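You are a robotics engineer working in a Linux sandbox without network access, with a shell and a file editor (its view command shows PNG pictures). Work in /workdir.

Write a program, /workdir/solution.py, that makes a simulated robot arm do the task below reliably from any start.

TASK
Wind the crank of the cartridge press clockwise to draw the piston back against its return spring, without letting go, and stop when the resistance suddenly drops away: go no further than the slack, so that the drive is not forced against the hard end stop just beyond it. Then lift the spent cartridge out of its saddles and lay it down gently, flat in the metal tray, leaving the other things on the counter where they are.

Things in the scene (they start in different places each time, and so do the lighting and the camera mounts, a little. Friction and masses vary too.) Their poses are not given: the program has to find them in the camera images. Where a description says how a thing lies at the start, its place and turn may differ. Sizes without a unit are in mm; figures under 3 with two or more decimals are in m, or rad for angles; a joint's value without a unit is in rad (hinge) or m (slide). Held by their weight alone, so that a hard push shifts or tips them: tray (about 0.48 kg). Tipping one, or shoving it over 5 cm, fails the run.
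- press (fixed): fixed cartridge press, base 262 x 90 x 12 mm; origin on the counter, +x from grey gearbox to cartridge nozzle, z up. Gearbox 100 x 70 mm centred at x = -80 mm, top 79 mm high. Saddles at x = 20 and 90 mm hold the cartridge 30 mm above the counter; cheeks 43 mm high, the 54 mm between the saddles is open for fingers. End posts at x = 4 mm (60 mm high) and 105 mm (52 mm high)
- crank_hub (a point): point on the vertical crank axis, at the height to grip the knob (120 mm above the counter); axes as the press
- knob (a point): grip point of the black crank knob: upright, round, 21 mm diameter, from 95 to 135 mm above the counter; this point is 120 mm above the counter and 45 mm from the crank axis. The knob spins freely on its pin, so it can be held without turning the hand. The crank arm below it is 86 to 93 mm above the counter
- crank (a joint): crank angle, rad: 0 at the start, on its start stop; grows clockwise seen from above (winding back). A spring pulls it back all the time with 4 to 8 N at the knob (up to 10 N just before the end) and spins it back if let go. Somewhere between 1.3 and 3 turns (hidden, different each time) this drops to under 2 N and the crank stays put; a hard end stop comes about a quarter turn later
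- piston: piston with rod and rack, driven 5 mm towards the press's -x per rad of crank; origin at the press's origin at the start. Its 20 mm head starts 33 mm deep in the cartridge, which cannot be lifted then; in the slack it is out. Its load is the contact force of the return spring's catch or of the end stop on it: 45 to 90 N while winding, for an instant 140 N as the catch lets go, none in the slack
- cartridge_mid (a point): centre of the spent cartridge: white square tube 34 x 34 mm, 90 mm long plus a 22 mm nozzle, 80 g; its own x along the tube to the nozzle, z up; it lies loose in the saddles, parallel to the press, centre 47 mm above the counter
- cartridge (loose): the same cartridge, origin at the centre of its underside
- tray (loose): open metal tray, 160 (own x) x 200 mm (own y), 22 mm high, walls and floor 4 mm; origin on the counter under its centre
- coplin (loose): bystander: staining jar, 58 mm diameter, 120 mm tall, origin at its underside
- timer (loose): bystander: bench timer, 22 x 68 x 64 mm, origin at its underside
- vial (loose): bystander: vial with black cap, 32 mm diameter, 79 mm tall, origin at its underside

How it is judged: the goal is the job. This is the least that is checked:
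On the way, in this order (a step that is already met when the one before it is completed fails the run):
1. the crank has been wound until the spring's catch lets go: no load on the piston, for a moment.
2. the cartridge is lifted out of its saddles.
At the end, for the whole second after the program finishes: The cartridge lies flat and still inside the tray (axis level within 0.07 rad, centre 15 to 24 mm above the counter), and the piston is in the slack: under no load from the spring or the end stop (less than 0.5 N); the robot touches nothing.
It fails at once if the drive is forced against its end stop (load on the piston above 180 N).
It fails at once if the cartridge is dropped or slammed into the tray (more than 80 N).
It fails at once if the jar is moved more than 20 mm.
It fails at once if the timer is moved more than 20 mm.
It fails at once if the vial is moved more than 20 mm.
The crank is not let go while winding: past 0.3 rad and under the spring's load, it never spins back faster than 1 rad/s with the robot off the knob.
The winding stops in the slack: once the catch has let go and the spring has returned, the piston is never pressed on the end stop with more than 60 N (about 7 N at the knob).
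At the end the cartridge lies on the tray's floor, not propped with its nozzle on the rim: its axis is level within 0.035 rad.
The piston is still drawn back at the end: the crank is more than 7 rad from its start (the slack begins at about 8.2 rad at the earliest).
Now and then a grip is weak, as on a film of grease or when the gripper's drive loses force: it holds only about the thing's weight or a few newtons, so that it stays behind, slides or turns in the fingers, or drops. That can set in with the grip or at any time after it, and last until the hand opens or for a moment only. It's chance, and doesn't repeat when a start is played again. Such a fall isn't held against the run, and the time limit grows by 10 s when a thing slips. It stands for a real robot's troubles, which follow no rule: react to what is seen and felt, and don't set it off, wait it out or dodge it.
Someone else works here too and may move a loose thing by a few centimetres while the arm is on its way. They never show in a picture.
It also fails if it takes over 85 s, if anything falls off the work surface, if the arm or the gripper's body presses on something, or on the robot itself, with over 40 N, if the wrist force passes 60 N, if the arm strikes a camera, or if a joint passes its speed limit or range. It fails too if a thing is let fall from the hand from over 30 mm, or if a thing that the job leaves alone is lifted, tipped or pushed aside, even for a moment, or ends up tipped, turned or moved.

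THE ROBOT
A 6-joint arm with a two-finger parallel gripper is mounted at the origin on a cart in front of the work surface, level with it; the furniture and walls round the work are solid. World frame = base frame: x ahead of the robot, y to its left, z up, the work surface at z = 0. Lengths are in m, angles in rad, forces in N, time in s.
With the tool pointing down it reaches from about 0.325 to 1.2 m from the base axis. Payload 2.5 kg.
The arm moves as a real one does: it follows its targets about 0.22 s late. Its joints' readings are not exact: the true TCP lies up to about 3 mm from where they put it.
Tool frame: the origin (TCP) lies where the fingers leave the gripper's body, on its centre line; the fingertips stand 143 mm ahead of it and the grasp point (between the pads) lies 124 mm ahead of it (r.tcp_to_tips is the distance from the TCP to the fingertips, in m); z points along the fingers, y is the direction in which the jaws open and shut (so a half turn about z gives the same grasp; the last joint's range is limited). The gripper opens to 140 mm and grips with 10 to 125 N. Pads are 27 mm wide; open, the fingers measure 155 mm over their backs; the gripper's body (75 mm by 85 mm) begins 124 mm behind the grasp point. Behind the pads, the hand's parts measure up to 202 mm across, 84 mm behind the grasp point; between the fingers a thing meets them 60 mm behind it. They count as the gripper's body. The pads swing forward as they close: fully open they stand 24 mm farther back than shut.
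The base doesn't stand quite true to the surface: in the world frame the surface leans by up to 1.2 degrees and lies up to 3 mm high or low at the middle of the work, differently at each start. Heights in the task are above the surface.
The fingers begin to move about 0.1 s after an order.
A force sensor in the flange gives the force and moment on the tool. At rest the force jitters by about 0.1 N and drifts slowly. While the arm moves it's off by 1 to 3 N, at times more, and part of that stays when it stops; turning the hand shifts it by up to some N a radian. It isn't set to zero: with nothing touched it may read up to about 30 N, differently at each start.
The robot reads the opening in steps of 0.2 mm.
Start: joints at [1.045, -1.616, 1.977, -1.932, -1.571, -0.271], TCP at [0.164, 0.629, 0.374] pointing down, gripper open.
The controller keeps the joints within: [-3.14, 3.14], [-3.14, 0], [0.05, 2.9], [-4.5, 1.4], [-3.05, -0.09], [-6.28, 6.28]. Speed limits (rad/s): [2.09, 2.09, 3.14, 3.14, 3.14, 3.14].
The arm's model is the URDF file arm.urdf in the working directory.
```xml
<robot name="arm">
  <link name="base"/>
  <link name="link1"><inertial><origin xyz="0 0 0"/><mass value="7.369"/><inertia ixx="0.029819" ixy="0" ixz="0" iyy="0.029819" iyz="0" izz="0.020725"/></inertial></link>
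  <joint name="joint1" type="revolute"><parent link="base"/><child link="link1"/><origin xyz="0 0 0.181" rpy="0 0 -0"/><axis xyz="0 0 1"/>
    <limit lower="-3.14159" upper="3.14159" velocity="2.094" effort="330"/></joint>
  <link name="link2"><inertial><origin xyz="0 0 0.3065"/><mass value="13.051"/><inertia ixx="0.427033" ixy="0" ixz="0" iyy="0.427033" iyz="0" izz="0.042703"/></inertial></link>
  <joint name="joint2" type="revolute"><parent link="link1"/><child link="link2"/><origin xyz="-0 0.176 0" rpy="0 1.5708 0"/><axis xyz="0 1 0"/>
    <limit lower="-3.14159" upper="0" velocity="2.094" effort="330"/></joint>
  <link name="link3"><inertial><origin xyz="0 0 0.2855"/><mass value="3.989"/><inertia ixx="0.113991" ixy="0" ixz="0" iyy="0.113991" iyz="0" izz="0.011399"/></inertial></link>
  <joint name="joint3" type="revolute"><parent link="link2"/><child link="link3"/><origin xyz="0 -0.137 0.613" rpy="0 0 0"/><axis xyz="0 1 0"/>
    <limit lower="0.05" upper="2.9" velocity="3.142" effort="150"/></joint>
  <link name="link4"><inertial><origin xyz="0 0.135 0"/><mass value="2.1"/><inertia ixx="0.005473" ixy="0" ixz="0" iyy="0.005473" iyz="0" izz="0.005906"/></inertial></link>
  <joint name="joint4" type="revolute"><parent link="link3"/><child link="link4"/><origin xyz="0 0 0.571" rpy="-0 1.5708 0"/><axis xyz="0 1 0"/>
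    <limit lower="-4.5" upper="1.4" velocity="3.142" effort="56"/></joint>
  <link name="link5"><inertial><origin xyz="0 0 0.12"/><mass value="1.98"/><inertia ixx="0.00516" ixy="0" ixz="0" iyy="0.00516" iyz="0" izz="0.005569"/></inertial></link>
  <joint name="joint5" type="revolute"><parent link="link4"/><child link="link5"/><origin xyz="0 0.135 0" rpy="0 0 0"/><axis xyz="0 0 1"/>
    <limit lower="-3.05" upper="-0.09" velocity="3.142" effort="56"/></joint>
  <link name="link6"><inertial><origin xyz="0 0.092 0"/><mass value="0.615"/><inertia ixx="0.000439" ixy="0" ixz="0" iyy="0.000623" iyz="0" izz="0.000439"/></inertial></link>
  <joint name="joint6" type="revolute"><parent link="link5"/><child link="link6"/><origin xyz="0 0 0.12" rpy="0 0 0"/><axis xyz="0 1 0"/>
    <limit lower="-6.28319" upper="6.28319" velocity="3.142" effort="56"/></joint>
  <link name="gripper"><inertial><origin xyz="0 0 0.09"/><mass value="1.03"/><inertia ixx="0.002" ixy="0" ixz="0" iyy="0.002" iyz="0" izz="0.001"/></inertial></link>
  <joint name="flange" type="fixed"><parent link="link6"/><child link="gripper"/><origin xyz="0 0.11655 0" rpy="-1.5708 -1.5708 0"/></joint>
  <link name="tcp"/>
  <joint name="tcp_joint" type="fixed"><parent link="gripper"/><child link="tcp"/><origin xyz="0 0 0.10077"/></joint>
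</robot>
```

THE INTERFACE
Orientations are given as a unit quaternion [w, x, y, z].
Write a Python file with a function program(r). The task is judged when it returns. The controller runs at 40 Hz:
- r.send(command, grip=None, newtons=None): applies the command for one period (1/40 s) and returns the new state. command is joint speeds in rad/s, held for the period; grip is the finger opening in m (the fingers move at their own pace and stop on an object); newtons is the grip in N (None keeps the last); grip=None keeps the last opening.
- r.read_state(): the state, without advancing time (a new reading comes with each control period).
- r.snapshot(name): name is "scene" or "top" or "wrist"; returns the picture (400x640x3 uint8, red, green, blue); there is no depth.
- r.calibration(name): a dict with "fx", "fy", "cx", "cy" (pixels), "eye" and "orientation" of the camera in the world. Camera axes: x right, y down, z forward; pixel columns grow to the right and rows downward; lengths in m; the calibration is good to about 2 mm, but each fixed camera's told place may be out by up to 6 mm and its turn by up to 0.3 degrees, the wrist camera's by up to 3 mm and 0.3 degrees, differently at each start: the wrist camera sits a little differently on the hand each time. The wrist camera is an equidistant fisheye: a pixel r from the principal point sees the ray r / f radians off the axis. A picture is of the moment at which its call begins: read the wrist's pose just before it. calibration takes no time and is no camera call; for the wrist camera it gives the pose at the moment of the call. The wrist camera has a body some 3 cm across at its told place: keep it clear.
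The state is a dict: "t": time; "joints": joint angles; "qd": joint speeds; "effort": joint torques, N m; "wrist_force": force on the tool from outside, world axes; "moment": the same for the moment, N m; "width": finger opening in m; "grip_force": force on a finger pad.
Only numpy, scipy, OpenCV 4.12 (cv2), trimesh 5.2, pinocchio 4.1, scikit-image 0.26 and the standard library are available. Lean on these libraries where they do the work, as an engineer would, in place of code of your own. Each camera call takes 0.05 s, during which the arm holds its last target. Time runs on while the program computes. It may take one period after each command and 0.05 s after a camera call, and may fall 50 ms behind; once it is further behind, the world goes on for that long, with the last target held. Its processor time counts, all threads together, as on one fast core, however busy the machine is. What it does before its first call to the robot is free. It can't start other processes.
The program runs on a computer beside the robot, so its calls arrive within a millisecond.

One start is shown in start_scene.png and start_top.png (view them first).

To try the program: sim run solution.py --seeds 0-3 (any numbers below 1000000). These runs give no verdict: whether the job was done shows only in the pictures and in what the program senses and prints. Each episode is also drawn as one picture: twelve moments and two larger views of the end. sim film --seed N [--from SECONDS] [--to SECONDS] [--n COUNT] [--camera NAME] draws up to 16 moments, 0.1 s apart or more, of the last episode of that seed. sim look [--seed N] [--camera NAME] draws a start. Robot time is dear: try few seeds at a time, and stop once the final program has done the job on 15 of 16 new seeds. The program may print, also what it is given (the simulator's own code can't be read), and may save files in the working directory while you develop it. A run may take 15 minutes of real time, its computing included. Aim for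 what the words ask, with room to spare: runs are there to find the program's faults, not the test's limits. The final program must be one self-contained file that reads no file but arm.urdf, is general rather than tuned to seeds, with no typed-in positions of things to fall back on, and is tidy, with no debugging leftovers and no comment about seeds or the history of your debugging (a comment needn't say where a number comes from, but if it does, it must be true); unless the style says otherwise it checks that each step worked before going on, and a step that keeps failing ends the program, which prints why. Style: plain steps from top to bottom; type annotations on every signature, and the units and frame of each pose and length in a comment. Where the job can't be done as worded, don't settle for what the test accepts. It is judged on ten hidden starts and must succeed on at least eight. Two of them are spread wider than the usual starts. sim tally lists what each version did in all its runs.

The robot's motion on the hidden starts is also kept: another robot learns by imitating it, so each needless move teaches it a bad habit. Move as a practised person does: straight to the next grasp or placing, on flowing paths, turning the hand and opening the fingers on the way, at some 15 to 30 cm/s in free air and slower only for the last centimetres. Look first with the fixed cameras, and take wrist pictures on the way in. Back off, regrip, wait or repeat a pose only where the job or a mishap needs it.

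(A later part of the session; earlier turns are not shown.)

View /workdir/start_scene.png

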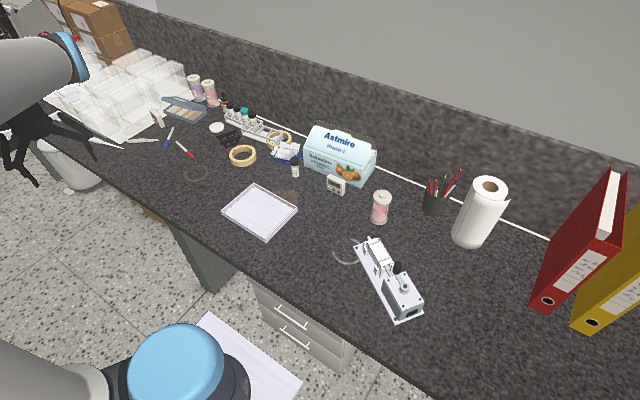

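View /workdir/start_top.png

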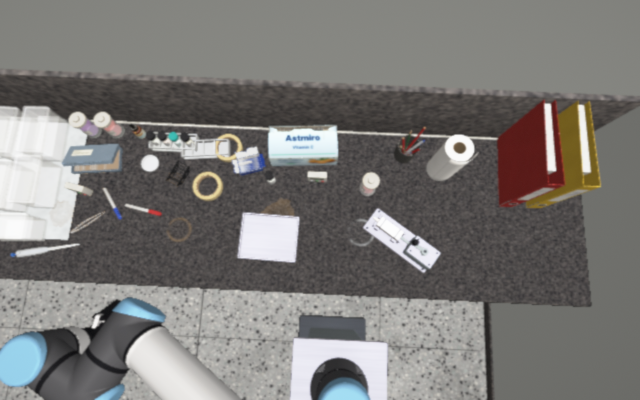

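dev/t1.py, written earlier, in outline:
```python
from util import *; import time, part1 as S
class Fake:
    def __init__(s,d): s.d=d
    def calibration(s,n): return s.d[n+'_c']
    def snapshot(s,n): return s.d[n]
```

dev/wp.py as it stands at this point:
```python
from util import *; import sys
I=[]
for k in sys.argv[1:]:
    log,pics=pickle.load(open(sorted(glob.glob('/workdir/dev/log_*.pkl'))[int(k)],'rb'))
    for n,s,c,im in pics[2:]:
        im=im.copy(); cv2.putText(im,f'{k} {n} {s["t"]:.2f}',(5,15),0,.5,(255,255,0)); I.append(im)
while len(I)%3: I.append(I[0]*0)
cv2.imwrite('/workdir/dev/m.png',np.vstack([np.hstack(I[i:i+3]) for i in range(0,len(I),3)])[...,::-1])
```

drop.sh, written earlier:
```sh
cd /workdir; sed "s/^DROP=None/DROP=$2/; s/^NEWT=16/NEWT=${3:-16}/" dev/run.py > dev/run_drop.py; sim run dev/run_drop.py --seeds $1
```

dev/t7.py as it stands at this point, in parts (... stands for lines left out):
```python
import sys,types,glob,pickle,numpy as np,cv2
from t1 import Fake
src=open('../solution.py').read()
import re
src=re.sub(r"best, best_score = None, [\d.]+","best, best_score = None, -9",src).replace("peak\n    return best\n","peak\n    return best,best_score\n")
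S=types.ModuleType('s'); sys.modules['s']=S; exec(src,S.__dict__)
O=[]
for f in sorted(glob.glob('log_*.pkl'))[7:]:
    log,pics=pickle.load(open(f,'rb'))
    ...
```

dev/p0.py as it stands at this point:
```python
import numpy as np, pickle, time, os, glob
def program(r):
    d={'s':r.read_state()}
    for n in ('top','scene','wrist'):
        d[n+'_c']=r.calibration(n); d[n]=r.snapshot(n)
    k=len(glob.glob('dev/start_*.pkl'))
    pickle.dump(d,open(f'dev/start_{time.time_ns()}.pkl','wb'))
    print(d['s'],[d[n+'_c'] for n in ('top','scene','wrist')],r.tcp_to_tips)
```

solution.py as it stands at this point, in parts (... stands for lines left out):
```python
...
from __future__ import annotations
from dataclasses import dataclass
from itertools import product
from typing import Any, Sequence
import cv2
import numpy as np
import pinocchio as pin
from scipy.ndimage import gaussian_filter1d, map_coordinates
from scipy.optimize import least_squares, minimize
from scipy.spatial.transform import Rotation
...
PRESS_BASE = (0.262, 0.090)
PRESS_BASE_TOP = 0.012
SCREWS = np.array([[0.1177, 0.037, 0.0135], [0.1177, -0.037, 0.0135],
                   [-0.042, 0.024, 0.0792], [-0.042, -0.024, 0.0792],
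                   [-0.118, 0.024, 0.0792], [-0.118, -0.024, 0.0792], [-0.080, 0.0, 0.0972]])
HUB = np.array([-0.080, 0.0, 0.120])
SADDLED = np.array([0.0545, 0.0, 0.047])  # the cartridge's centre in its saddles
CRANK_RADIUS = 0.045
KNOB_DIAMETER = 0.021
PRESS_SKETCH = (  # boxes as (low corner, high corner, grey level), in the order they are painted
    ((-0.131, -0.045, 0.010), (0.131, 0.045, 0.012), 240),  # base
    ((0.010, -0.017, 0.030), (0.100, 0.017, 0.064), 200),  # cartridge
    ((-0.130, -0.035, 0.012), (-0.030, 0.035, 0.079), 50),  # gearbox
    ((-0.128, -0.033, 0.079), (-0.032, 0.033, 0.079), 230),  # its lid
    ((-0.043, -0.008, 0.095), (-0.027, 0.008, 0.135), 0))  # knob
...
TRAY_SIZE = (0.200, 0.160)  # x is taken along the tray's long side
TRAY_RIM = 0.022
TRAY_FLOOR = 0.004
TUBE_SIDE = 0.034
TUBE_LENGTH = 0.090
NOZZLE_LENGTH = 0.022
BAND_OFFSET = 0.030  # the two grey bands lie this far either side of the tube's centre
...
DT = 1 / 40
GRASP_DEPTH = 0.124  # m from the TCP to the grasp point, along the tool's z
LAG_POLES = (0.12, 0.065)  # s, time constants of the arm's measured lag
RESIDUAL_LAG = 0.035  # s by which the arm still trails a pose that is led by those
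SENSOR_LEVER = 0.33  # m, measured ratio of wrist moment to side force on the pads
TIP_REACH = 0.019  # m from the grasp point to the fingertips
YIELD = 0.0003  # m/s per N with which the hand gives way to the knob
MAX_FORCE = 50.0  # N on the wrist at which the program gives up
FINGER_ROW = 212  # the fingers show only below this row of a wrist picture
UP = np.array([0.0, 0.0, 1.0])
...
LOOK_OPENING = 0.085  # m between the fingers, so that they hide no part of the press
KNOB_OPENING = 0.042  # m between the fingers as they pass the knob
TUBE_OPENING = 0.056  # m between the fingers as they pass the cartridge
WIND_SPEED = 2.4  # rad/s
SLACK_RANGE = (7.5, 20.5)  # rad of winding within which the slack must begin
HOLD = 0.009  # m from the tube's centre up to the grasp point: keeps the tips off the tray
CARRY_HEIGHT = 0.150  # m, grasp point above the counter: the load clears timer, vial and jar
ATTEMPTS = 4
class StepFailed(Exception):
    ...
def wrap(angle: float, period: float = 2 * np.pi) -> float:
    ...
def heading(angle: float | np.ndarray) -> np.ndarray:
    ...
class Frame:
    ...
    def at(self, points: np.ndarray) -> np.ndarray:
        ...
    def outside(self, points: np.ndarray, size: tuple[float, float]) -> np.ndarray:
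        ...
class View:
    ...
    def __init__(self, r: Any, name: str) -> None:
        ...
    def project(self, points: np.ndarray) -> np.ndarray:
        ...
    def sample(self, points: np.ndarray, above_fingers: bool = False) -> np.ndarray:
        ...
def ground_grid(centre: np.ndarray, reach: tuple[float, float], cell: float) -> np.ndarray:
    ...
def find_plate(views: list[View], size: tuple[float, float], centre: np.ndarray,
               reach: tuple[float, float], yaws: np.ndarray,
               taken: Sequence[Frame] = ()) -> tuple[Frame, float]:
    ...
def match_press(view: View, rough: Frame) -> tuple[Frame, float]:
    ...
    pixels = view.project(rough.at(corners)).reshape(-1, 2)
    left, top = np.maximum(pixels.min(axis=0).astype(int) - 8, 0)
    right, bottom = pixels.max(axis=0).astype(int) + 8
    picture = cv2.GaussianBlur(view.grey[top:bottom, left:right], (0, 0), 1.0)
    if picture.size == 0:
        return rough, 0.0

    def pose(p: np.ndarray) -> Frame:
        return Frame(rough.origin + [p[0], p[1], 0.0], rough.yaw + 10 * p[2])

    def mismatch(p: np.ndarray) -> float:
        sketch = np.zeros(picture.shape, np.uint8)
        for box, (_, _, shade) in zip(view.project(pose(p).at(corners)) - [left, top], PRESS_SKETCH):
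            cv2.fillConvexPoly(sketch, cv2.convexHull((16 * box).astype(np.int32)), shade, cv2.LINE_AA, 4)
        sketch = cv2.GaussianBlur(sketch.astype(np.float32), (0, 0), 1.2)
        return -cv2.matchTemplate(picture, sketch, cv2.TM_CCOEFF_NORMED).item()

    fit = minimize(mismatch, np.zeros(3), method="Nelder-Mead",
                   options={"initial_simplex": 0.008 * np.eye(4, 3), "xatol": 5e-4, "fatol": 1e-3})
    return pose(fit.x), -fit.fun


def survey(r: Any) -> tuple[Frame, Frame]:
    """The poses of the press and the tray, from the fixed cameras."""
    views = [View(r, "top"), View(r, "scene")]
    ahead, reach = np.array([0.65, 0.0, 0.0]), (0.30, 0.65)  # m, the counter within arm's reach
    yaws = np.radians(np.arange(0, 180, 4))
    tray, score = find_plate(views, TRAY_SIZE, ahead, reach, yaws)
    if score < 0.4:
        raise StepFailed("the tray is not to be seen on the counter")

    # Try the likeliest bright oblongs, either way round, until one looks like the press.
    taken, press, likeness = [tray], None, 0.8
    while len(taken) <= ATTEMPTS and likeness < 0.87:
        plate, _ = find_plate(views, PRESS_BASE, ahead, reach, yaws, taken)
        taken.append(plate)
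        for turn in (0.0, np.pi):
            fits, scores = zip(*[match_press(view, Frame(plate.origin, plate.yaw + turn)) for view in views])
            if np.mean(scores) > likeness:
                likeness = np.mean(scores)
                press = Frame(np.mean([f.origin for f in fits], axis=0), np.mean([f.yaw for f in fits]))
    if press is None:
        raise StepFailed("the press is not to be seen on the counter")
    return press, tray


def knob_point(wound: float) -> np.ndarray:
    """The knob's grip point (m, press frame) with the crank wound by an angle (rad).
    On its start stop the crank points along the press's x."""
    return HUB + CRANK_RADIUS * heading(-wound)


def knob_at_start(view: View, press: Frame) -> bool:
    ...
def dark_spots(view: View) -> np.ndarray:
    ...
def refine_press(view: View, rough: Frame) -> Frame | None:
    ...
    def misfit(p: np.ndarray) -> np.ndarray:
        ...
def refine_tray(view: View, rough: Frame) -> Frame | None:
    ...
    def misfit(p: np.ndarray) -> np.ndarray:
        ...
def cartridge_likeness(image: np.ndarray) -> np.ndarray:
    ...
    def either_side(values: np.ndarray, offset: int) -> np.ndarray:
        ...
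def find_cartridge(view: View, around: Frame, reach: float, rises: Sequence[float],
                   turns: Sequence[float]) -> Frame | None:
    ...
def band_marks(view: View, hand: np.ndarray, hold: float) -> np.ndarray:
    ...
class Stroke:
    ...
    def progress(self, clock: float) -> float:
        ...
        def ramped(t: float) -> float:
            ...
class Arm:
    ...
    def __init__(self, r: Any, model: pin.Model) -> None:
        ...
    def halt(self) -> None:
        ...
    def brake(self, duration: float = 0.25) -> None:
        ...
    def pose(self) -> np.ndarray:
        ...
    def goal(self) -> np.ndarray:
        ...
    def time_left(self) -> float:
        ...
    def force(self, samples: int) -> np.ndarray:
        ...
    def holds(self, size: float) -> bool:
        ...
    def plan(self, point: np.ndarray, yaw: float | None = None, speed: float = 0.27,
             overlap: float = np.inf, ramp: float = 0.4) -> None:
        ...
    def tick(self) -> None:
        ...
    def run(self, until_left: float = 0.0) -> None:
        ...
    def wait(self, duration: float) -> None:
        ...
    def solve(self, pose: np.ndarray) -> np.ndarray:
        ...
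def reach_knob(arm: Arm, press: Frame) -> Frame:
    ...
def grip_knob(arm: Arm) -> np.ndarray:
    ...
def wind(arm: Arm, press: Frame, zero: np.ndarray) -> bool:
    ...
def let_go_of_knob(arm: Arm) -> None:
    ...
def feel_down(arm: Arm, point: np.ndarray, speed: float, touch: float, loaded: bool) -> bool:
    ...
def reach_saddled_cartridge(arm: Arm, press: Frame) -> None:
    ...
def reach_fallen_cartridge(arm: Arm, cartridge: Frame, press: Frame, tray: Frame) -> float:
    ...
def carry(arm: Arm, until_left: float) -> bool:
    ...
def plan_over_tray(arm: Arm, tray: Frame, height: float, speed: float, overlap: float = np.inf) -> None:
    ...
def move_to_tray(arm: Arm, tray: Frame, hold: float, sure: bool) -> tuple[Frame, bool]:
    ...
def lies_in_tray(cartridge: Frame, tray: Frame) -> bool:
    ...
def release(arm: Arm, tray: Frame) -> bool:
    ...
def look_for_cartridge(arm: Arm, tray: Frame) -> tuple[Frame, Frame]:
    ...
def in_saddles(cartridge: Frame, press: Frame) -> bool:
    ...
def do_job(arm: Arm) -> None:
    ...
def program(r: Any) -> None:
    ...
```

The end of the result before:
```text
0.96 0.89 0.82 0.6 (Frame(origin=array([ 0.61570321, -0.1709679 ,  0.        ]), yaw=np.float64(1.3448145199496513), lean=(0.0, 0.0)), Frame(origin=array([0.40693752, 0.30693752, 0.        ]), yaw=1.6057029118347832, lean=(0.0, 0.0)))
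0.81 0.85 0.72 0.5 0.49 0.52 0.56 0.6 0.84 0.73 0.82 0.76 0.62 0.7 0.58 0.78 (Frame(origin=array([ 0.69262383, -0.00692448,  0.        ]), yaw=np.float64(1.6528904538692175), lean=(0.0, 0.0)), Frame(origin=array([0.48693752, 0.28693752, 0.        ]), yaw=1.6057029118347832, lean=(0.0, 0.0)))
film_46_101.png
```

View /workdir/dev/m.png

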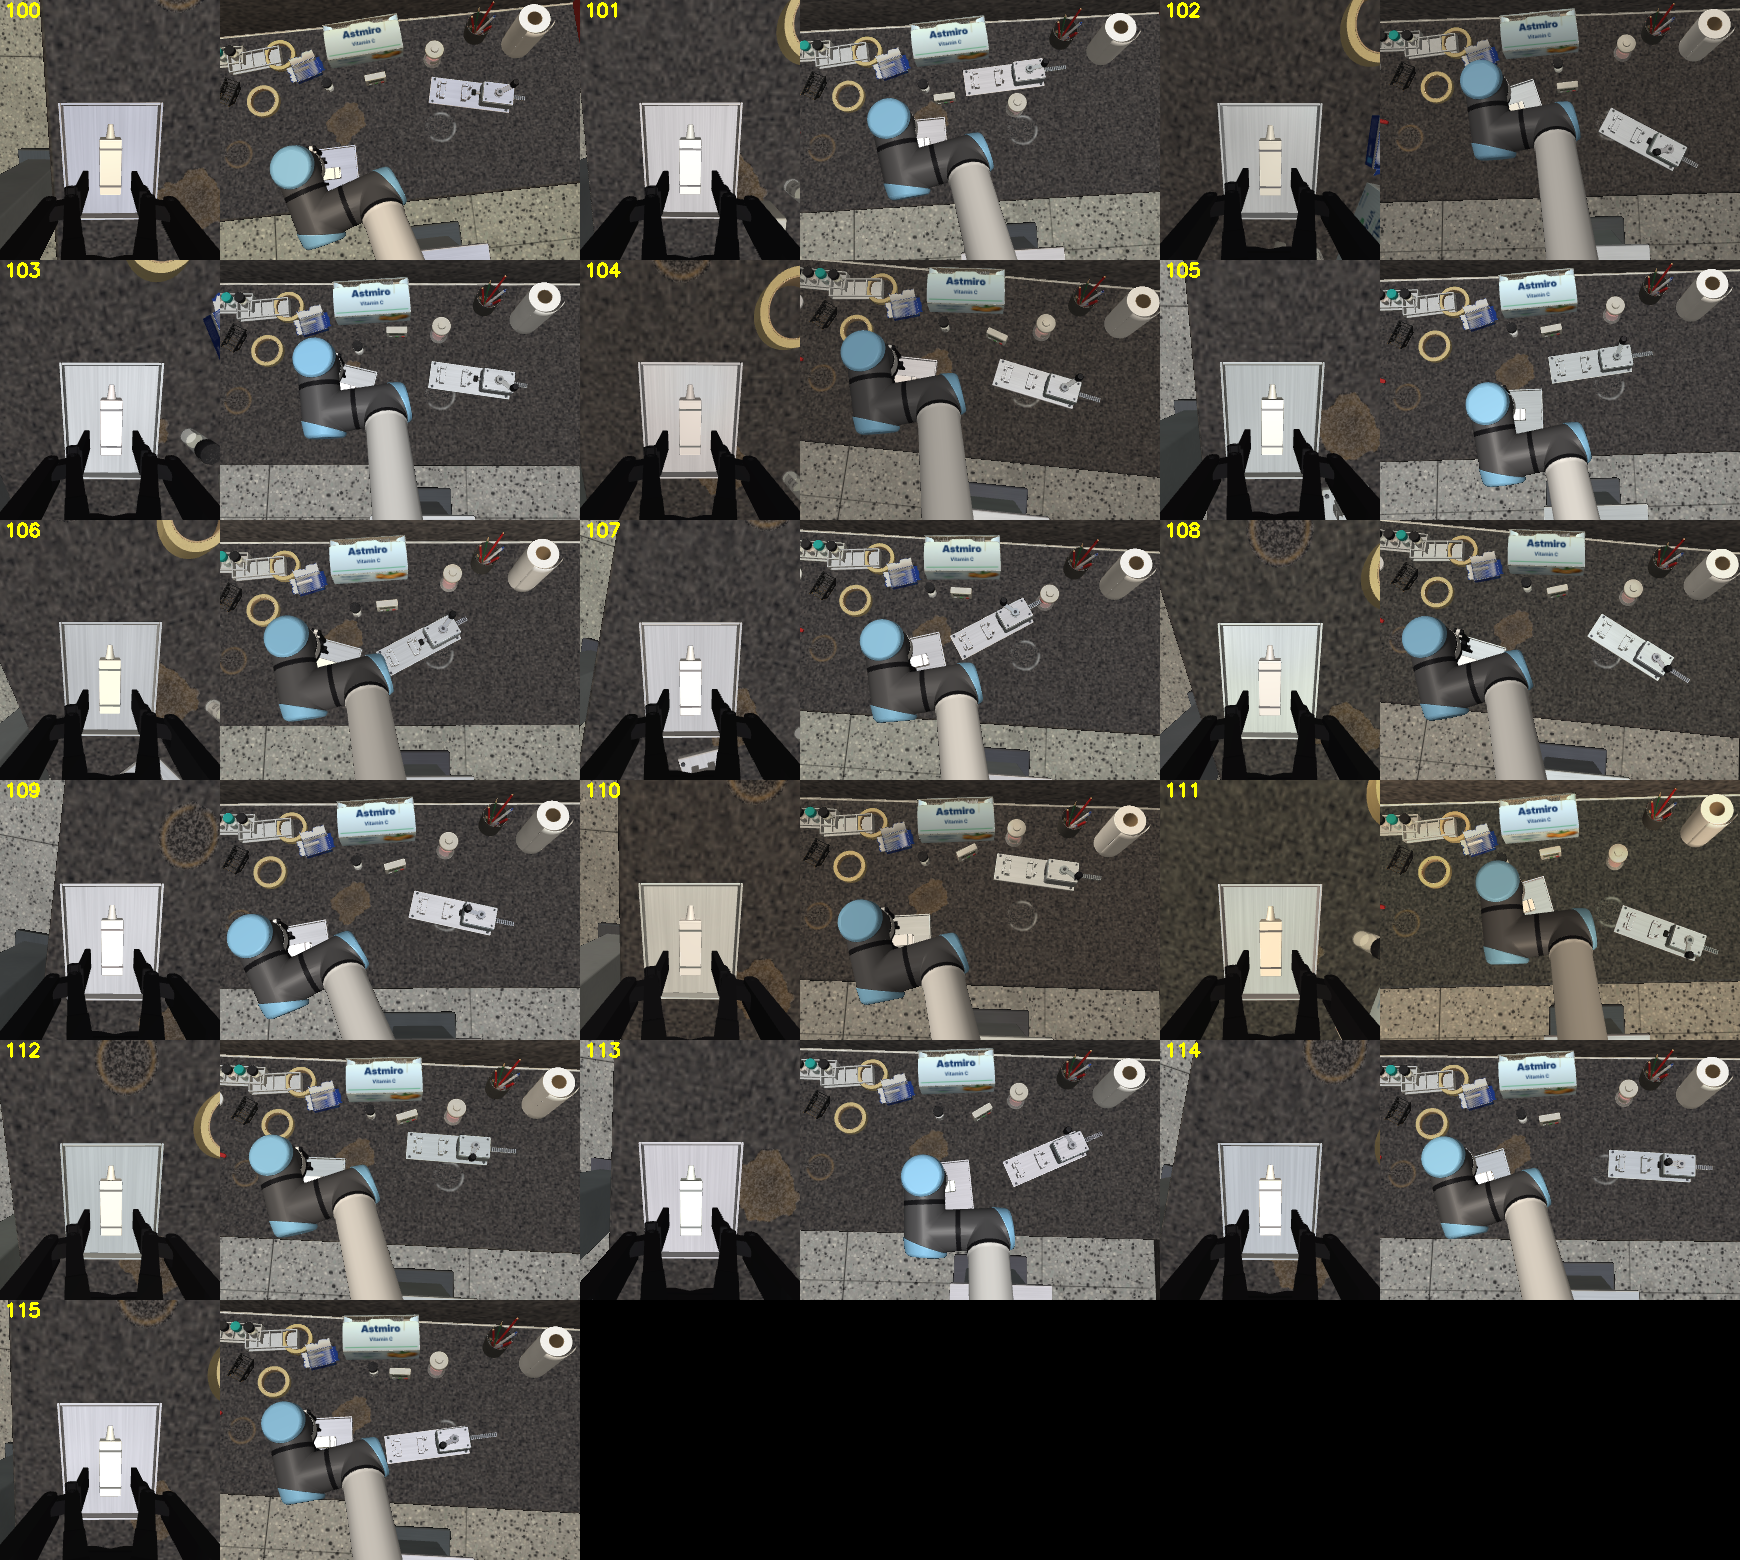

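```bash
cd /workdir; sim run dev/p0.py --seeds 200-223 | tail -1; cd dev; cp ../solution.py v1.py; python - <<'E'
s=open('../solution.py').read()
a=s.index("    def mismatch(p"); b=s.index("def survey")
s=s[:a]+'''    def sketch(frame: Frame) -> np.ndarray:
        canvas = np.zeros(picture.shape, np.uint8)
        for box, (_, _, shade) in zip(view.project(frame.at(corners)) - [left, top], PRESS_SKETCH):
            cv2.fillConvexPoly(canvas, cv2.convexHull((16 * box).astype(np.int32)), shade, cv2.LINE_AA, 4)
        return cv2.GaussianBlur(canvas.astype(np.float32), (0, 0), 1.2)

    def correlation(frame: Frame, where: np.ndarray) -> float:
        return float(np.nan_to_num(np.corrcoef(picture[where], sketch(frame)[where])[0, 1]))

    # Only the press and a narrow margin count, so that things standing next to it do not.
    near = cv2.dilate(sketch(rough), np.ones((7, 7))) > 20
    fit = minimize(lambda p: -correlation(pose(p), near), np.zeros(3), method="Nelder-Mead",
                   options={"initial_simplex": 0.008 * np.eye(4, 3), "xatol": 5e-4, "fatol": 1e-3})
    return pose(fit.x), correlation(pose(fit.x), sketch(pose(fit.x)) > 20)


'''+s[b:]
open('v2.py','w').write(s)
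E
cat > t8.py <<'E'
from t1 import Fake; import sys,glob,pickle,numpy as np,time, v1, v2 as S
for f in sorted(glob.glob('start_*.pkl')):
    d=pickle.load(open(f,'rb')); V=[S.View(Fake(d),n) for n in('top','scene')]; A=(np.array([.65,0,0]),(.3,.65),np.radians(np.arange(0,180,4)))
    t,ts=S.find_plate(V,S.TRAY_SIZE,*A); taken=[t]; o=[];o1=[]; p1,_=v1.survey(Fake(d))
    for k in range(5):
        pl,ps=S.find_plate(V,S.PRESS_BASE,*A,taken); taken.append(pl)
        for a in (0,np.pi):
            m=[S.match_press(v,S.Frame(pl.origin,pl.yaw+a)) for v in V]; o.append((np.mean([x[1] for x in m]),k,np.mean([x[0].origin for x in m],0)))
            o1.append(np.mean([v1.match_press(v,S.Frame(pl.origin,pl.yaw+a))[1] for v in V]))
    o.sort(key=lambda x:-x[0]); o1.sort()
    print('tray %.2f  new %.2f/%.2f (cand %d) old %.2f/%.2f  d=%.1f'%(ts,o[0][0],o[1][0],o[0][1],o1[-1],o1[-2],1e3*np.linalg.norm(o[0][2]-p1.origin)),p1.origin[:2].round(2),round(np.degrees(p1.yaw)),t.origin[:2].round(2))
E
OMP_NUM_THREADS=1 python t8.py
```

```text
24 run
tray 0.59  new 0.89/0.59 (cand 0) old 0.93/0.78  d=0.0 [ 0.61 -0.08] 63 [0.5 0.3]
tray 0.65  new 0.90/0.52 (cand 0) old 0.88/0.78  d=0.1 [0.62 0.02] 130 [0.49 0.33]
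tray 0.61  new 0.86/0.58 (cand 0) old 0.92/0.75  d=0.6 [ 0.61 -0.05] 73 [0.5  0.34]
tray 0.63  new 0.87/0.63 (cand 0) old 0.92/0.78  d=0.1 [ 0.57 -0.04] 66 [0.46 0.4 ]
tray 0.64  new 0.86/0.54 (cand 0) old 0.94/0.76  d=0.2 [ 0.62 -0.17] 95 [0.45 0.37]
tray 0.65  new 0.87/0.51 (cand 0) old 0.94/0.77  d=0.1 [ 0.6  -0.11] 88 [0.49 0.37]
tray 0.65  new 0.86/0.60 (cand 0) old 0.93/0.79  d=0.2 [ 0.6  -0.09] 66 [0.42 0.39]
tray 0.64  new 0.87/0.50 (cand 0) old 0.94/0.80  d=0.1 [ 0.55 -0.07] 107 [0.41 0.43]
tray 0.62  new 0.89/0.50 (cand 0) old 0.95/0.78  d=0.3 [ 0.45 -0.05] 78 [0.44 0.28]
tray 0.65  new 0.86/0.58 (cand 0) old 0.93/0.78  d=0.5 [ 0.65 -0.16] 76 [0.53 0.22]
tray 0.67  new 0.88/0.52 (cand 0) old 0.92/0.74  d=0.2 [ 0.61 -0.13] 45 [0.43 0.26]
tray 0.58  new 0.88/0.55 (cand 0) old 0.96/0.76  d=0.3 [ 0.53 -0.18] 50 [0.45 0.29]
tray 0.63  new 0.87/0.50 (cand 0) old 0.95/0.79  d=0.1 [ 0.46 -0.09] 78 [0.49 0.28]
tray 0.62  new 0.89/0.59 (cand 0) old 0.94/0.77  d=0.3 [0.48 0.02] 86 [0.45 0.31]
tray 0.63  new 0.85/0.45 (cand 0) old 0.93/0.76  d=0.3 [ 0.62 -0.17] 77 [0.41 0.31]
tray 0.64  new 0.85/0.58 (cand 0) old 0.83/0.79  d=0.2 [ 0.69 -0.01] 95 [0.49 0.29]
tray 0.65  new 0.88/0.57 (cand 0) old 0.95/0.77  d=0.1 [ 0.52 -0.04] 94 [0.45 0.29]
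tray 0.62  new 0.89/0.54 (cand 0) old 0.95/0.80  d=0.4 [ 0.46 -0.13] 111 [0.52 0.34]
tray 0.62  new 0.87/0.61 (cand 0) old 0.94/0.79  d=0.2 [ 0.52 -0.04] 94 [0.44 0.35]
tray 0.63  new 0.88/0.52 (cand 0) old 0.95/0.77  d=0.1 [ 0.58 -0.06] 90 [0.49 0.26]
tray 0.65  new 0.88/0.47 (cand 0) old 0.94/0.77  d=0.0 [ 0.56 -0.05] 99 [0.51 0.31]
tray 0.61  new 0.87/0.51 (cand 0) old 0.91/0.79  d=0.1 [0.64 0.01] 97 [0.54 0.31]
tray 0.57  new 0.90/0.55 (cand 0) old 0.94/0.78  d=0.4 [0.58 0.03] 122 [0.44 0.41]
tray 0.62  new 0.87/0.55 (cand 0) old 0.95/0.78  d=0.3 [ 0.48 -0.08] 67 [0.48 0.33]
tray 0.63  new 0.88/0.52 (cand 0) old 0.94/0.79  d=0.1 [ 0.56 -0.1 ] 76 [0.5  0.26]
tray 0.63  new 0.87/0.51 (cand 0) old 0.80/0.78  d=0.1 [0.67 0.07] 111 [0.41 0.32]
tray 0.65  new 0.88/0.55 (cand 0) old 0.95/0.77  d=0.8 [ 0.5  -0.09] 71 [0.45 0.43]
tray 0.63  new 0.88/0.54 (cand 0) old 0.87/0.78  d=0.1 [0.63 0.04] 120 [0.47 0.34]
tray 0.62  new 0.88/0.56 (cand 0) old 0.94/0.77  d=0.1 [ 0.58 -0.16] 119 [0.42 0.31]
tray 0.61  new 0.87/0.56 (cand 0) old 0.94/0.78  d=0.3 [ 0.55 -0.07] 89 [0.48 0.28]
tray 0.58  new 0.88/0.54 (cand 0) old 0.91/0.78  d=0.1 [ 0.59 -0.02] 100 [0.45 0.35]
tray 0.64  new 0.89/0.45 (cand 0) old 0.95/0.78  d=0.1 [ 0.53 -0.19] 108 [0.41 0.24]
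tray 0.62  new 0.89/0.51 (cand 0) old 0.95/0.78  d=0.2 [0.49 0.02] 120 [0.48 0.41]
tray 0.65  new 0.88/0.51 (cand 0) old 0.93/0.75  d=0.4 [ 0.62 -0.09] 105 [0.52 0.44]
tray 0.65  new 0.88/0.53 (cand 0) old 0.91/0.77  d=0.1 [0.64 0.06] 93 [0.43 0.29]
tray 0.66  new 0.87/0.49 (cand 0) old 0.94/0.78  d=0.1 [ 0.61 -0.18] 100 [0.45 0.32]
tray 0.56  new 0.88/0.55 (cand 0) old 0.92/0.76  d=0.2 [ 0.63 -0.09] 90 [0.46 0.34]
tray 0.62  new 0.88/0.55 (cand 0) old 0.92/0.79  d=0.1 [0.55 0.08] 137 [0.43 0.36]
tray 0.62  new 0.87/0.63 (cand 0) old 0.95/0.78  d=0.2 [ 0.56 -0.2 ] 78 [0.43 0.36]
tray 0.64  new 0.89/0.52 (cand 0) old 0.96/0.79  d=0.2 [0.48 0.01] 104 [0.45 0.43]
```

```bash
cd /workdir; python - <<'E'
s=open('dev/v2.py').read()
a=s.index("    taken, press, likeness"); b=s.index("def knob_point")
s=s[:a]+'''    taken = [tray]
    for _ in range(ATTEMPTS):
        plate, _ = find_plate(views, PRESS_BASE, ahead, reach, yaws, taken)
        taken.append(plate)
        either_way = [[match_press(view, Frame(plate.origin, plate.yaw + turn)) for view in views]
                      for turn in (0.0, np.pi)]
        fits, scores = zip(*max(either_way, key=lambda way: sum(score for _, score in way)))
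        if np.mean(scores) > 0.7:
            return Frame(np.mean([f.origin for f in fits], axis=0), np.mean([f.yaw for f in fits])), tray
    raise StepFailed("the press is not to be seen on the counter")


'''+s[b:]
s=s.replace("    def pose(p: np.ndarray) -> Frame:\n        return Frame(rough","    def pose(p: np.ndarray) -> Frame:  # p: shift in world x and y (m), and a tenth of the turn (rad)\n        return Frame(rough")
open('solution.py','w').write(s)
E
sim run solution.py --seeds 300-307 | grep -v -e drawn -e printed; sim run solution.py --seeds 308-315 | grep -v -e drawn -e printed; sim run solution.py --seeds 209 | grep -v drawn; sh dev/drop.sh 15 0.9;  sh dev/drop.sh 9 0.2
```

```text
seed 300: ran (18.57 s, 0.05 s of it while the program computed)
  peaks (forces smoothed over 0.04 s; joint_speed as a share of its limit): {'wrist_N': 20.65, 'joint_speed': 0.29}; upsets: ['tray was moved 15 mm at 14.1 s']
    in the slack at 11.1 rad: the resistance fell from 9.3 to 0.2 N
    done: the cartridge lies in the tray
seed 301: ran (19.27 s, 0.05 s of it while the program computed)
  peaks (forces smoothed over 0.04 s; joint_speed as a share of its limit): {'wrist_N': 24.71, 'joint_speed': 0.33}; upsets: ['tray was moved 23 mm at 2.1 s']
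    in the slack at 9.9 rad: the resistance fell from 8.5 to -0.3 N
    done: the cartridge lies in the tray
seed 302: ran (20.46 s, 0.06 s of it while the program computed)
  peaks (forces smoothed over 0.04 s; joint_speed as a share of its limit): {'wrist_N': 16.75, 'joint_speed': 0.26}; upsets: ['tray was moved 35 mm at 1.6 s']
    in the slack at 16.6 rad: the resistance fell from 10.1 to 0.2 N
    done: the cartridge lies in the tray
seed 303: ran (17.55 s, 0.05 s of it while the program computed)
  peaks (forces smoothed over 0.04 s; joint_speed as a share of its limit): {'wrist_N': 20.65, 'joint_speed': 0.28}
    in the slack at 10.4 rad: the resistance fell from 8.9 to -0.1 N
    done: the cartridge lies in the tray
seed 304: ran (20.55 s)
  peaks (forces smoothed over 0.04 s; joint_speed as a share of its limit): {'wrist_N': 15.31, 'joint_speed': 0.36}
    in the slack at 16.1 rad: the resistance fell from 9.4 to -0.4 N
    done: the cartridge lies in the tray
seed 305: ran (20.55 s, 0.05 s of it while the program computed)
  peaks (forces smoothed over 0.04 s; joint_speed as a share of its limit): {'wrist_N': 21.11, 'joint_speed': 0.33}; upsets: ['tray was moved 32 mm at 2.1 s']
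    in the slack at 17.8 rad: the resistance fell from 9.6 to 0.4 N
    done: the cartridge lies in the tray
seed 306: ran (17.15 s, 0.05 s of it while the program computed)
  peaks (forces smoothed over 0.04 s; joint_speed as a share of its limit): {'wrist_N': 18.17, 'joint_speed': 0.31}; upsets: ['tray was moved 31 mm at 1.7 s']
    in the slack at 8.9 rad: the resistance fell from 8.7 to 0.2 N
    done: the cartridge lies in the tray
seed 307: ran (19.47 s)
  peaks (forces smoothed over 0.04 s; joint_speed as a share of its limit): {'wrist_N': 25.29, 'joint_speed': 0.43}
    in the slack at 16.2 rad: the resistance fell from 9.5 to 0.3 N
    done: the cartridge lies in the tray
8 run
seed 308: ran (20.65 s, 0.05 s of it while the program computed)
  peaks (forces smoothed over 0.04 s; joint_speed as a share of its limit): {'wrist_N': 17.27, 'joint_speed': 0.26}; upsets: ['tray was moved 21 mm at 1.4 s']
    in the slack at 16.1 rad: the resistance fell from 9.8 to 0.3 N
    done: the cartridge lies in the tray
seed 309: ran (19.92 s)
  peaks (forces smoothed over 0.04 s; joint_speed as a share of its limit): {'wrist_N': 16.25, 'joint_speed': 0.32}
    in the slack at 16.1 rad: the resistance fell from 9.9 to 0.4 N
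    done: the cartridge lies in the tray
seed 310: ran (19.17 s, 0.05 s of it while the program computed)
  peaks (forces smoothed over 0.04 s; joint_speed as a share of its limit): {'wrist_N': 16.05, 'joint_speed': 0.31}
    in the slack at 15.8 rad: the resistance fell from 9.5 to -0.2 N
    done: the cartridge lies in the tray
seed 311: ran (19.86 s, 0.06 s of it while the program computed)
  peaks (forces smoothed over 0.04 s; joint_speed as a share of its limit): {'wrist_N': 18.67, 'joint_speed': 0.37}
    in the slack at 17.2 rad: the resistance fell from 9.9 to -0.1 N
    done: the cartridge lies in the tray
seed 312: ran (17.88 s, 0.06 s of it while the program computed)
  peaks (forces smoothed over 0.04 s; joint_speed as a share of its limit): {'wrist_N': 24.05, 'joint_speed': 0.36}; upsets: ['tray was moved 31 mm at 13.6 s']
    in the slack at 12.9 rad: the resistance fell from 9.1 to 0.5 N
    done: the cartridge lies in the tray
seed 313: ran (18.07 s, 0.05 s of it while the program computed)
  peaks (forces smoothed over 0.04 s; joint_speed as a share of its limit): {'wrist_N': 16.09, 'joint_speed': 0.3}; upsets: ['tray was moved 16 mm at 11.9 s']
    in the slack at 12.5 rad: the resistance fell from 9.0 to -0.2 N
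    done: the cartridge lies in the tray
seed 314: ran (20.65 s, 0.05 s of it while the program computed)
  peaks (forces smoothed over 0.04 s; joint_speed as a share of its limit): {'wrist_N': 18.99, 'joint_speed': 0.35}; upsets: ['tray was moved 18 mm at 16.1 s']
    in the slack at 17.3 rad: the resistance fell from 10.4 to 0.1 N
    done: the cartridge lies in the tray
seed 315: ran (16.35 s)
  peaks (forces smoothed over 0.04 s; joint_speed as a share of its limit): {'wrist_N': 12.74, 'joint_speed': 0.31}
    in the slack at 8.7 rad: the resistance fell from 8.6 to 0.4 N
    done: the cartridge lies in the tray
8 run
seed 209: ran (20.37 s)
  peaks (forces smoothed over 0.04 s; joint_speed as a share of its limit): {'wrist_N': 16.94, 'joint_speed': 0.31}
  printed:
    in the slack at 17.1 rad: the resistance fell from 9.6 to -0.1 N
    done: the cartridge lies in the tray
1 run
seed 15: ran (25.39 s, 0.52 s of it while the program computed)
  peaks (forces smoothed over 0.04 s; joint_speed as a share of its limit): {'wrist_N': 16.11, 'joint_speed': 0.34}
  printed:
    in the slack at 12.9 rad: the resistance fell from 9.4 to 0.8 N
    inject at 13.4
    the cartridge is not where it should be; looking for it
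    the cartridge has shifted in the fingers; setting it down by feel
    done: the cartridge lies in the tray
    /workdir/dev/log_1799215705795932393.pkl
seed 15 drawn, picture: /workdir/pics/film_98_15.png
1 run
seed 9: ran (24.87 s, 0.54 s of it while the program computed)
  peaks (forces smoothed over 0.04 s; joint_speed as a share of its limit): {'wrist_N': 24.01, 'joint_speed': 0.29}; upsets: ['tray was moved 22 mm at 19.5 s']
  printed:
    in the slack at 11.3 rad: the resistance fell from 8.8 to 0.3 N
    inject at 12.8083
    the cartridge is not where it should be; looking for it
    done: the cartridge lies in the tray
    /workdir/dev/log_1799215733992155900.pkl
seed 9 drawn, picture: /workdir/pics/film_99_9.png
1 run
```

```bash
cd /workdir; python - <<'E'
import cv2,glob,os,numpy as np
I=[]
for s in list(range(300,316))+[209,15,9]:
    im=cv2.imread(max(glob.glob(f'pics/film_*_{s}.png'),key=os.path.getmtime)); c=np.hstack([im[740:1000,190:410],im[800:1060,720:1080]]); cv2.putText(c,str(s),(4,16),0,.6,(0,255,255),2); I.append(c)
while len(I)%3: I.append(I[0]*0)
cv2.imwrite('dev/e.png',np.vstack([np.hstack(I[i:i+3]) for i in range(0,len(I),3)]))
E
cd dev; python wp.py -2; cd ..; sim tally | tail -15; grep -n "print\|note(" solution.py; python -m pyflakes solution.py 2>&1 | head -3
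```

View /workdir/dev/e.png

View /workdir/dev/m.png

```text
versions 1-4: 49 runs
version 5, dev/run_drop.py: 1 runs, on seeds 7; peak wrist force 22 N, highest fall 36 mm, largest shift of a thing to be left alone 0 mm
version 6, dev/run_drop.py: 1 runs, on seeds 8; peak wrist force 15 N, highest fall 80 mm, largest shift of a thing to be left alone 0 mm
version 7, dev/run_drop.py: 1 runs, on seeds 9; peak wrist force 37 N, highest fall 80 mm, largest shift of a thing to be left alone 0 mm
version 8, dev/run.py: 8 runs, on seeds 9-16; peak wrist force 22 N, highest fall 0 mm, largest shift of a thing to be left alone 0 mm
version 9, dev/run_drop.py: 1 runs, on seeds 17; peak wrist force 16 N, highest fall 0 mm, largest shift of a thing to be left alone 0 mm
version 10, dev/run_drop.py: 1 runs, on seeds 12; peak wrist force 15 N, highest fall 46 mm, largest shift of a thing to be left alone 0 mm
version 11, dev/run_drop.py: 1 runs, on seeds 14; peak wrist force 16 N, highest fall 83 mm, largest shift of a thing to be left alone 0 mm
version 12, dev/run_drop.py: 1 runs, on seeds 10; peak wrist force 16 N, highest fall 82 mm, largest shift of a thing to be left alone 0 mm
version 13, solution.py: 16 runs, on seeds 100-115; peak wrist force 28 N, highest fall 0 mm, largest shift of a thing to be left alone 0 mm
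version 14, solution.py as it stands: 17 runs, on seeds 209,300-315; peak wrist force 25 N, highest fall 0 mm, largest shift of a thing to be left alone 0 mm
version 15, dev/run_drop.py: 1 runs, on seeds 15; peak wrist force 16 N, highest fall 84 mm, largest shift of a thing to be left alone 0 mm
version 16, dev/run_drop.py: 1 runs, on seeds 9; peak wrist force 24 N, highest fall 1 mm, largest shift of a thing to be left alone 0 mm
571:                print(f"in the slack at {wound:.1f} rad: the resistance fell from {spring:.1f} to {now:.1f} N")
688:        print("the cartridge has shifted in the fingers; setting it down by feel")
759:        print("the knob is not in the fingers; starting again")
774:        print("the cartridge is not where it should be; looking for it")
787:        print(f"stopped: {failure}")
789:        print("done: the cartridge lies in the tray")
```

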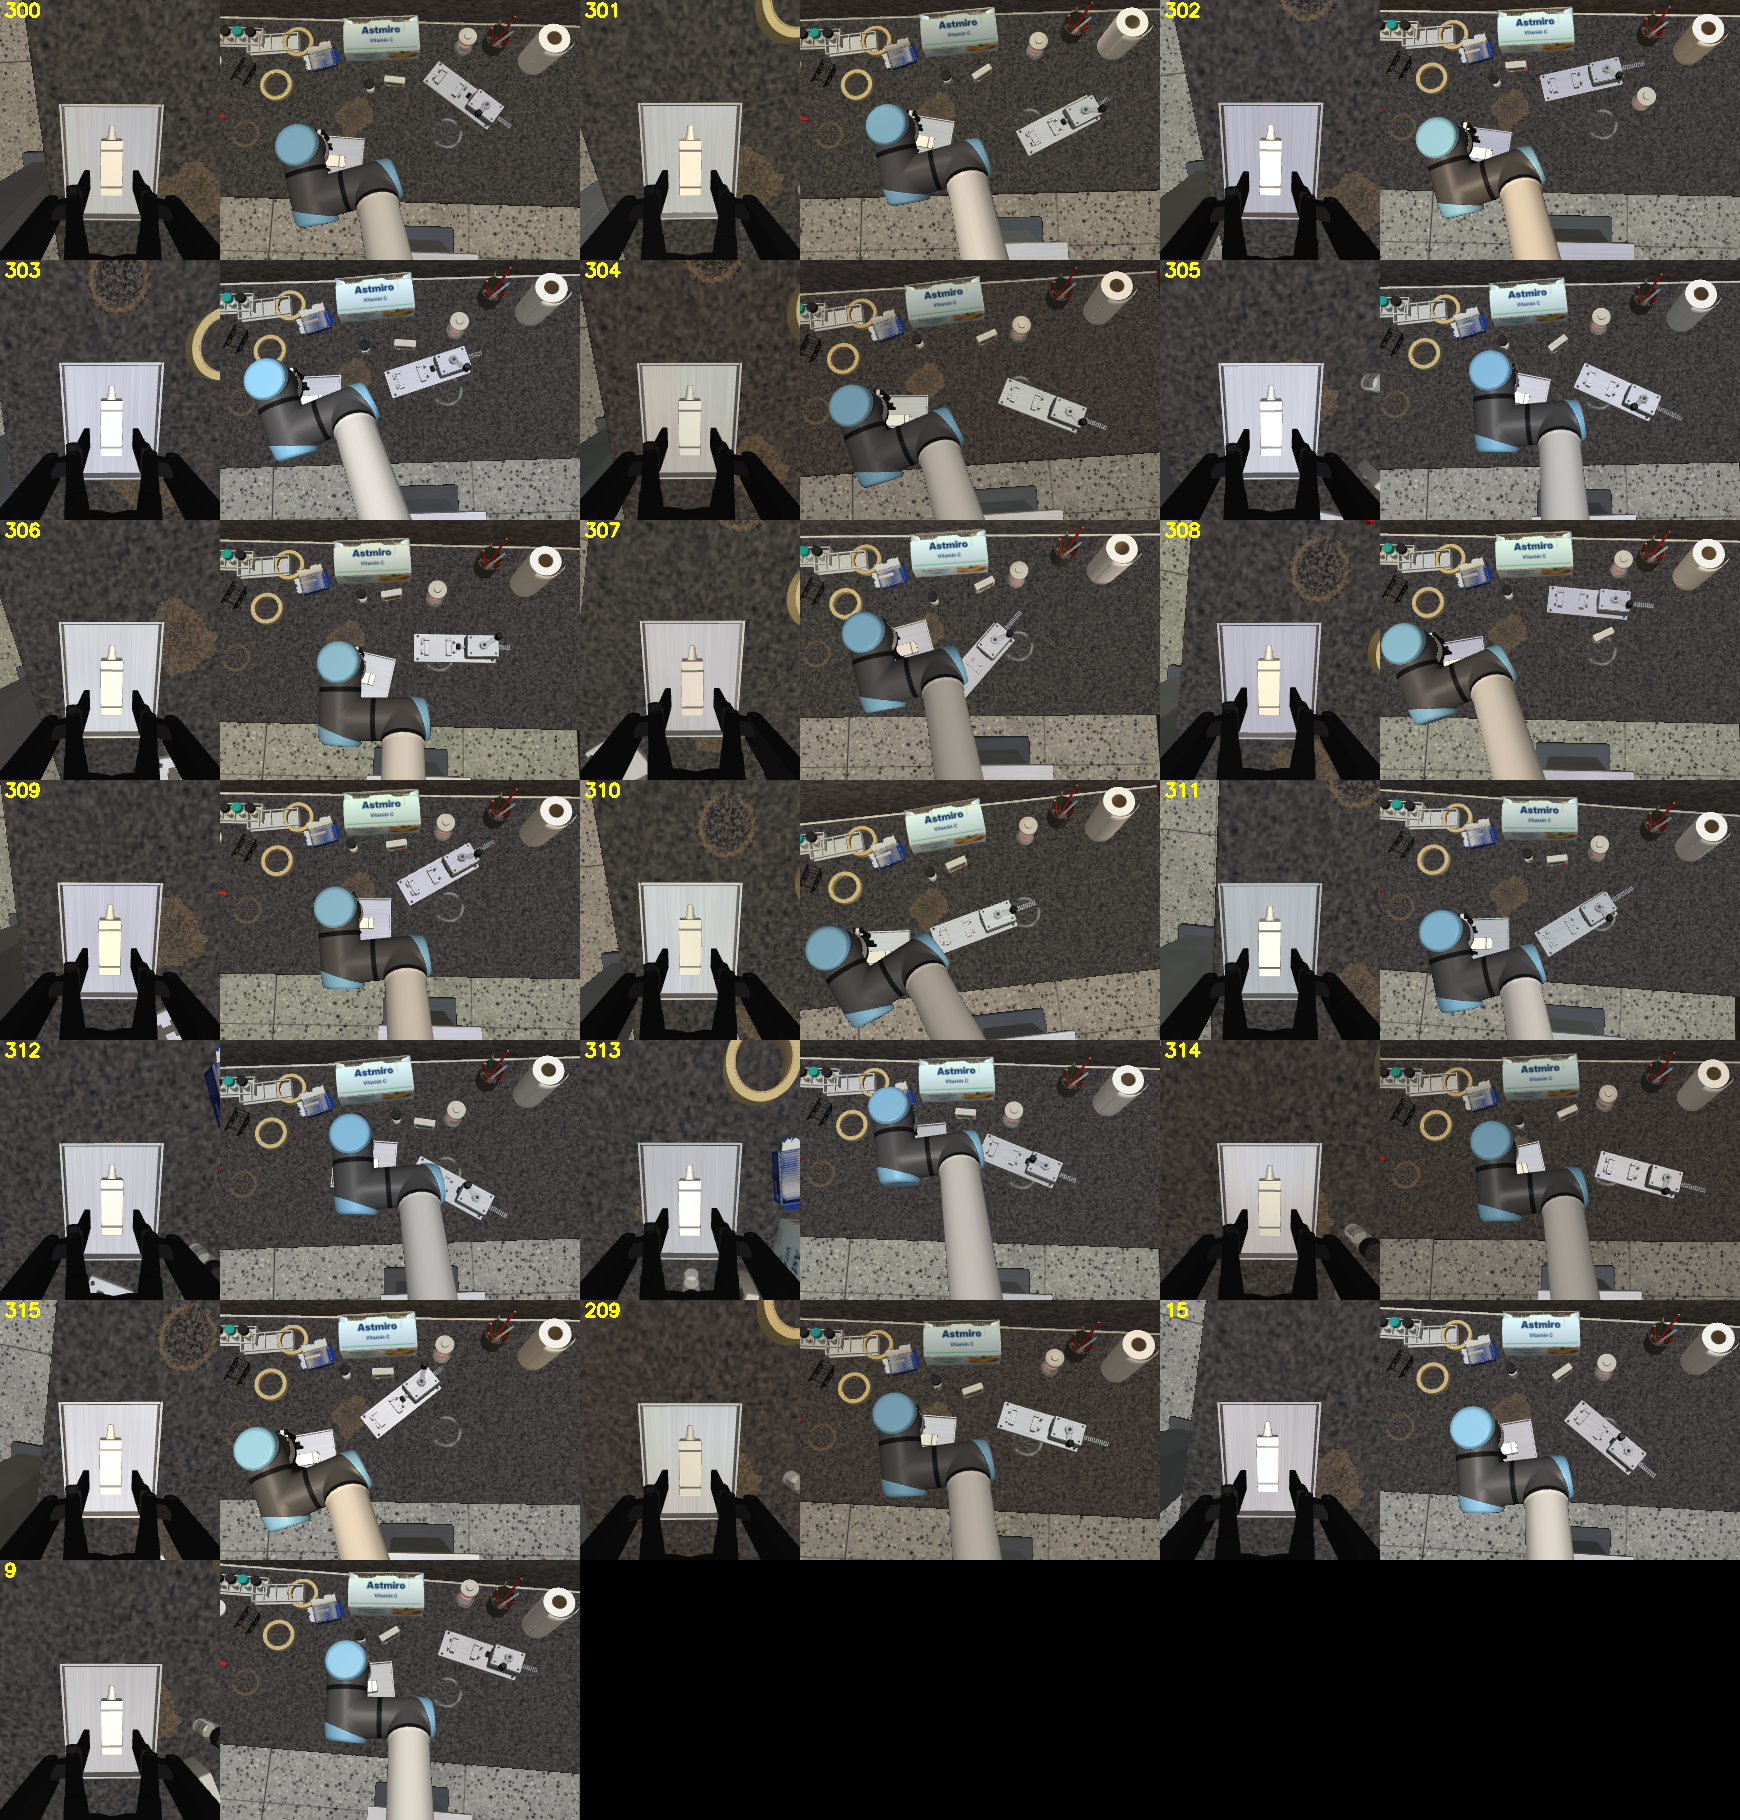

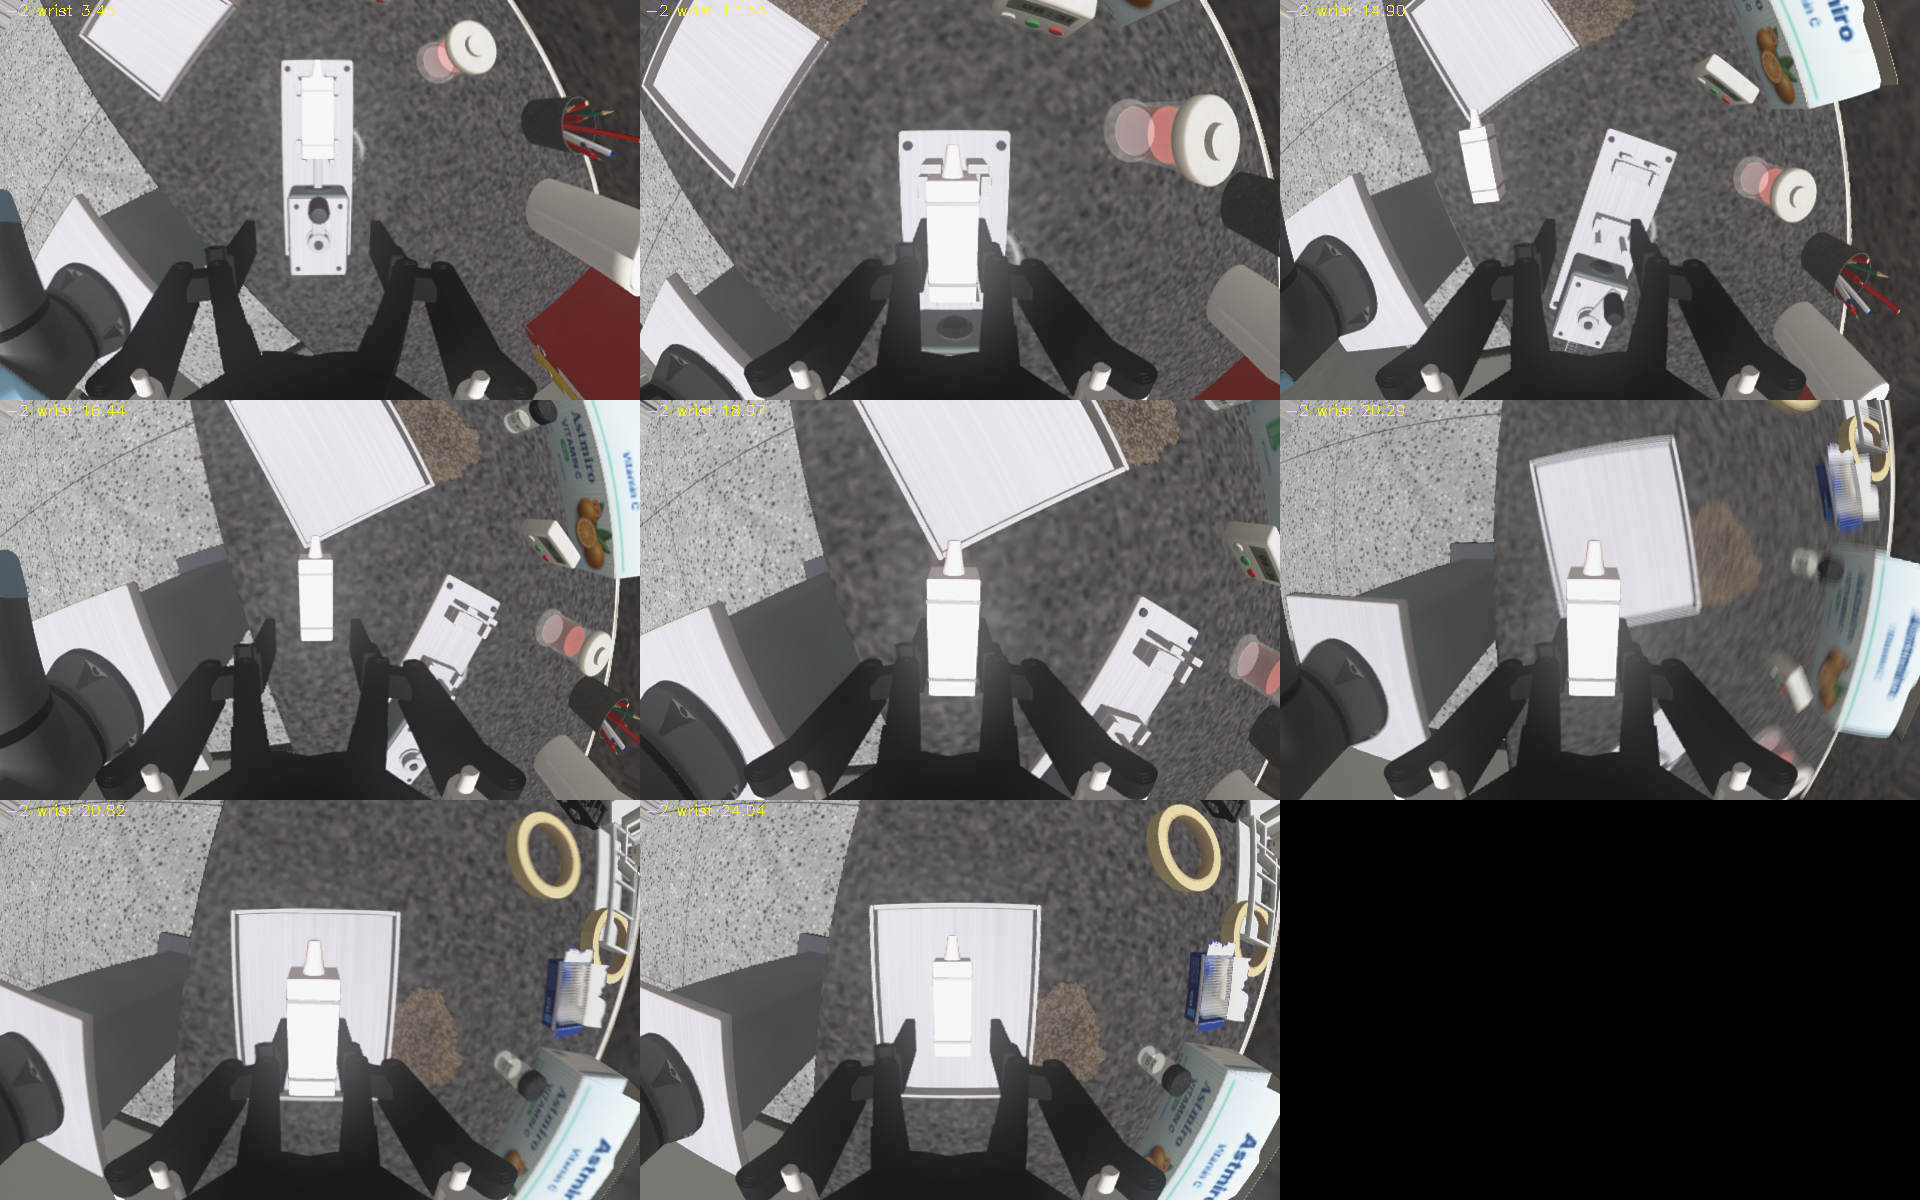

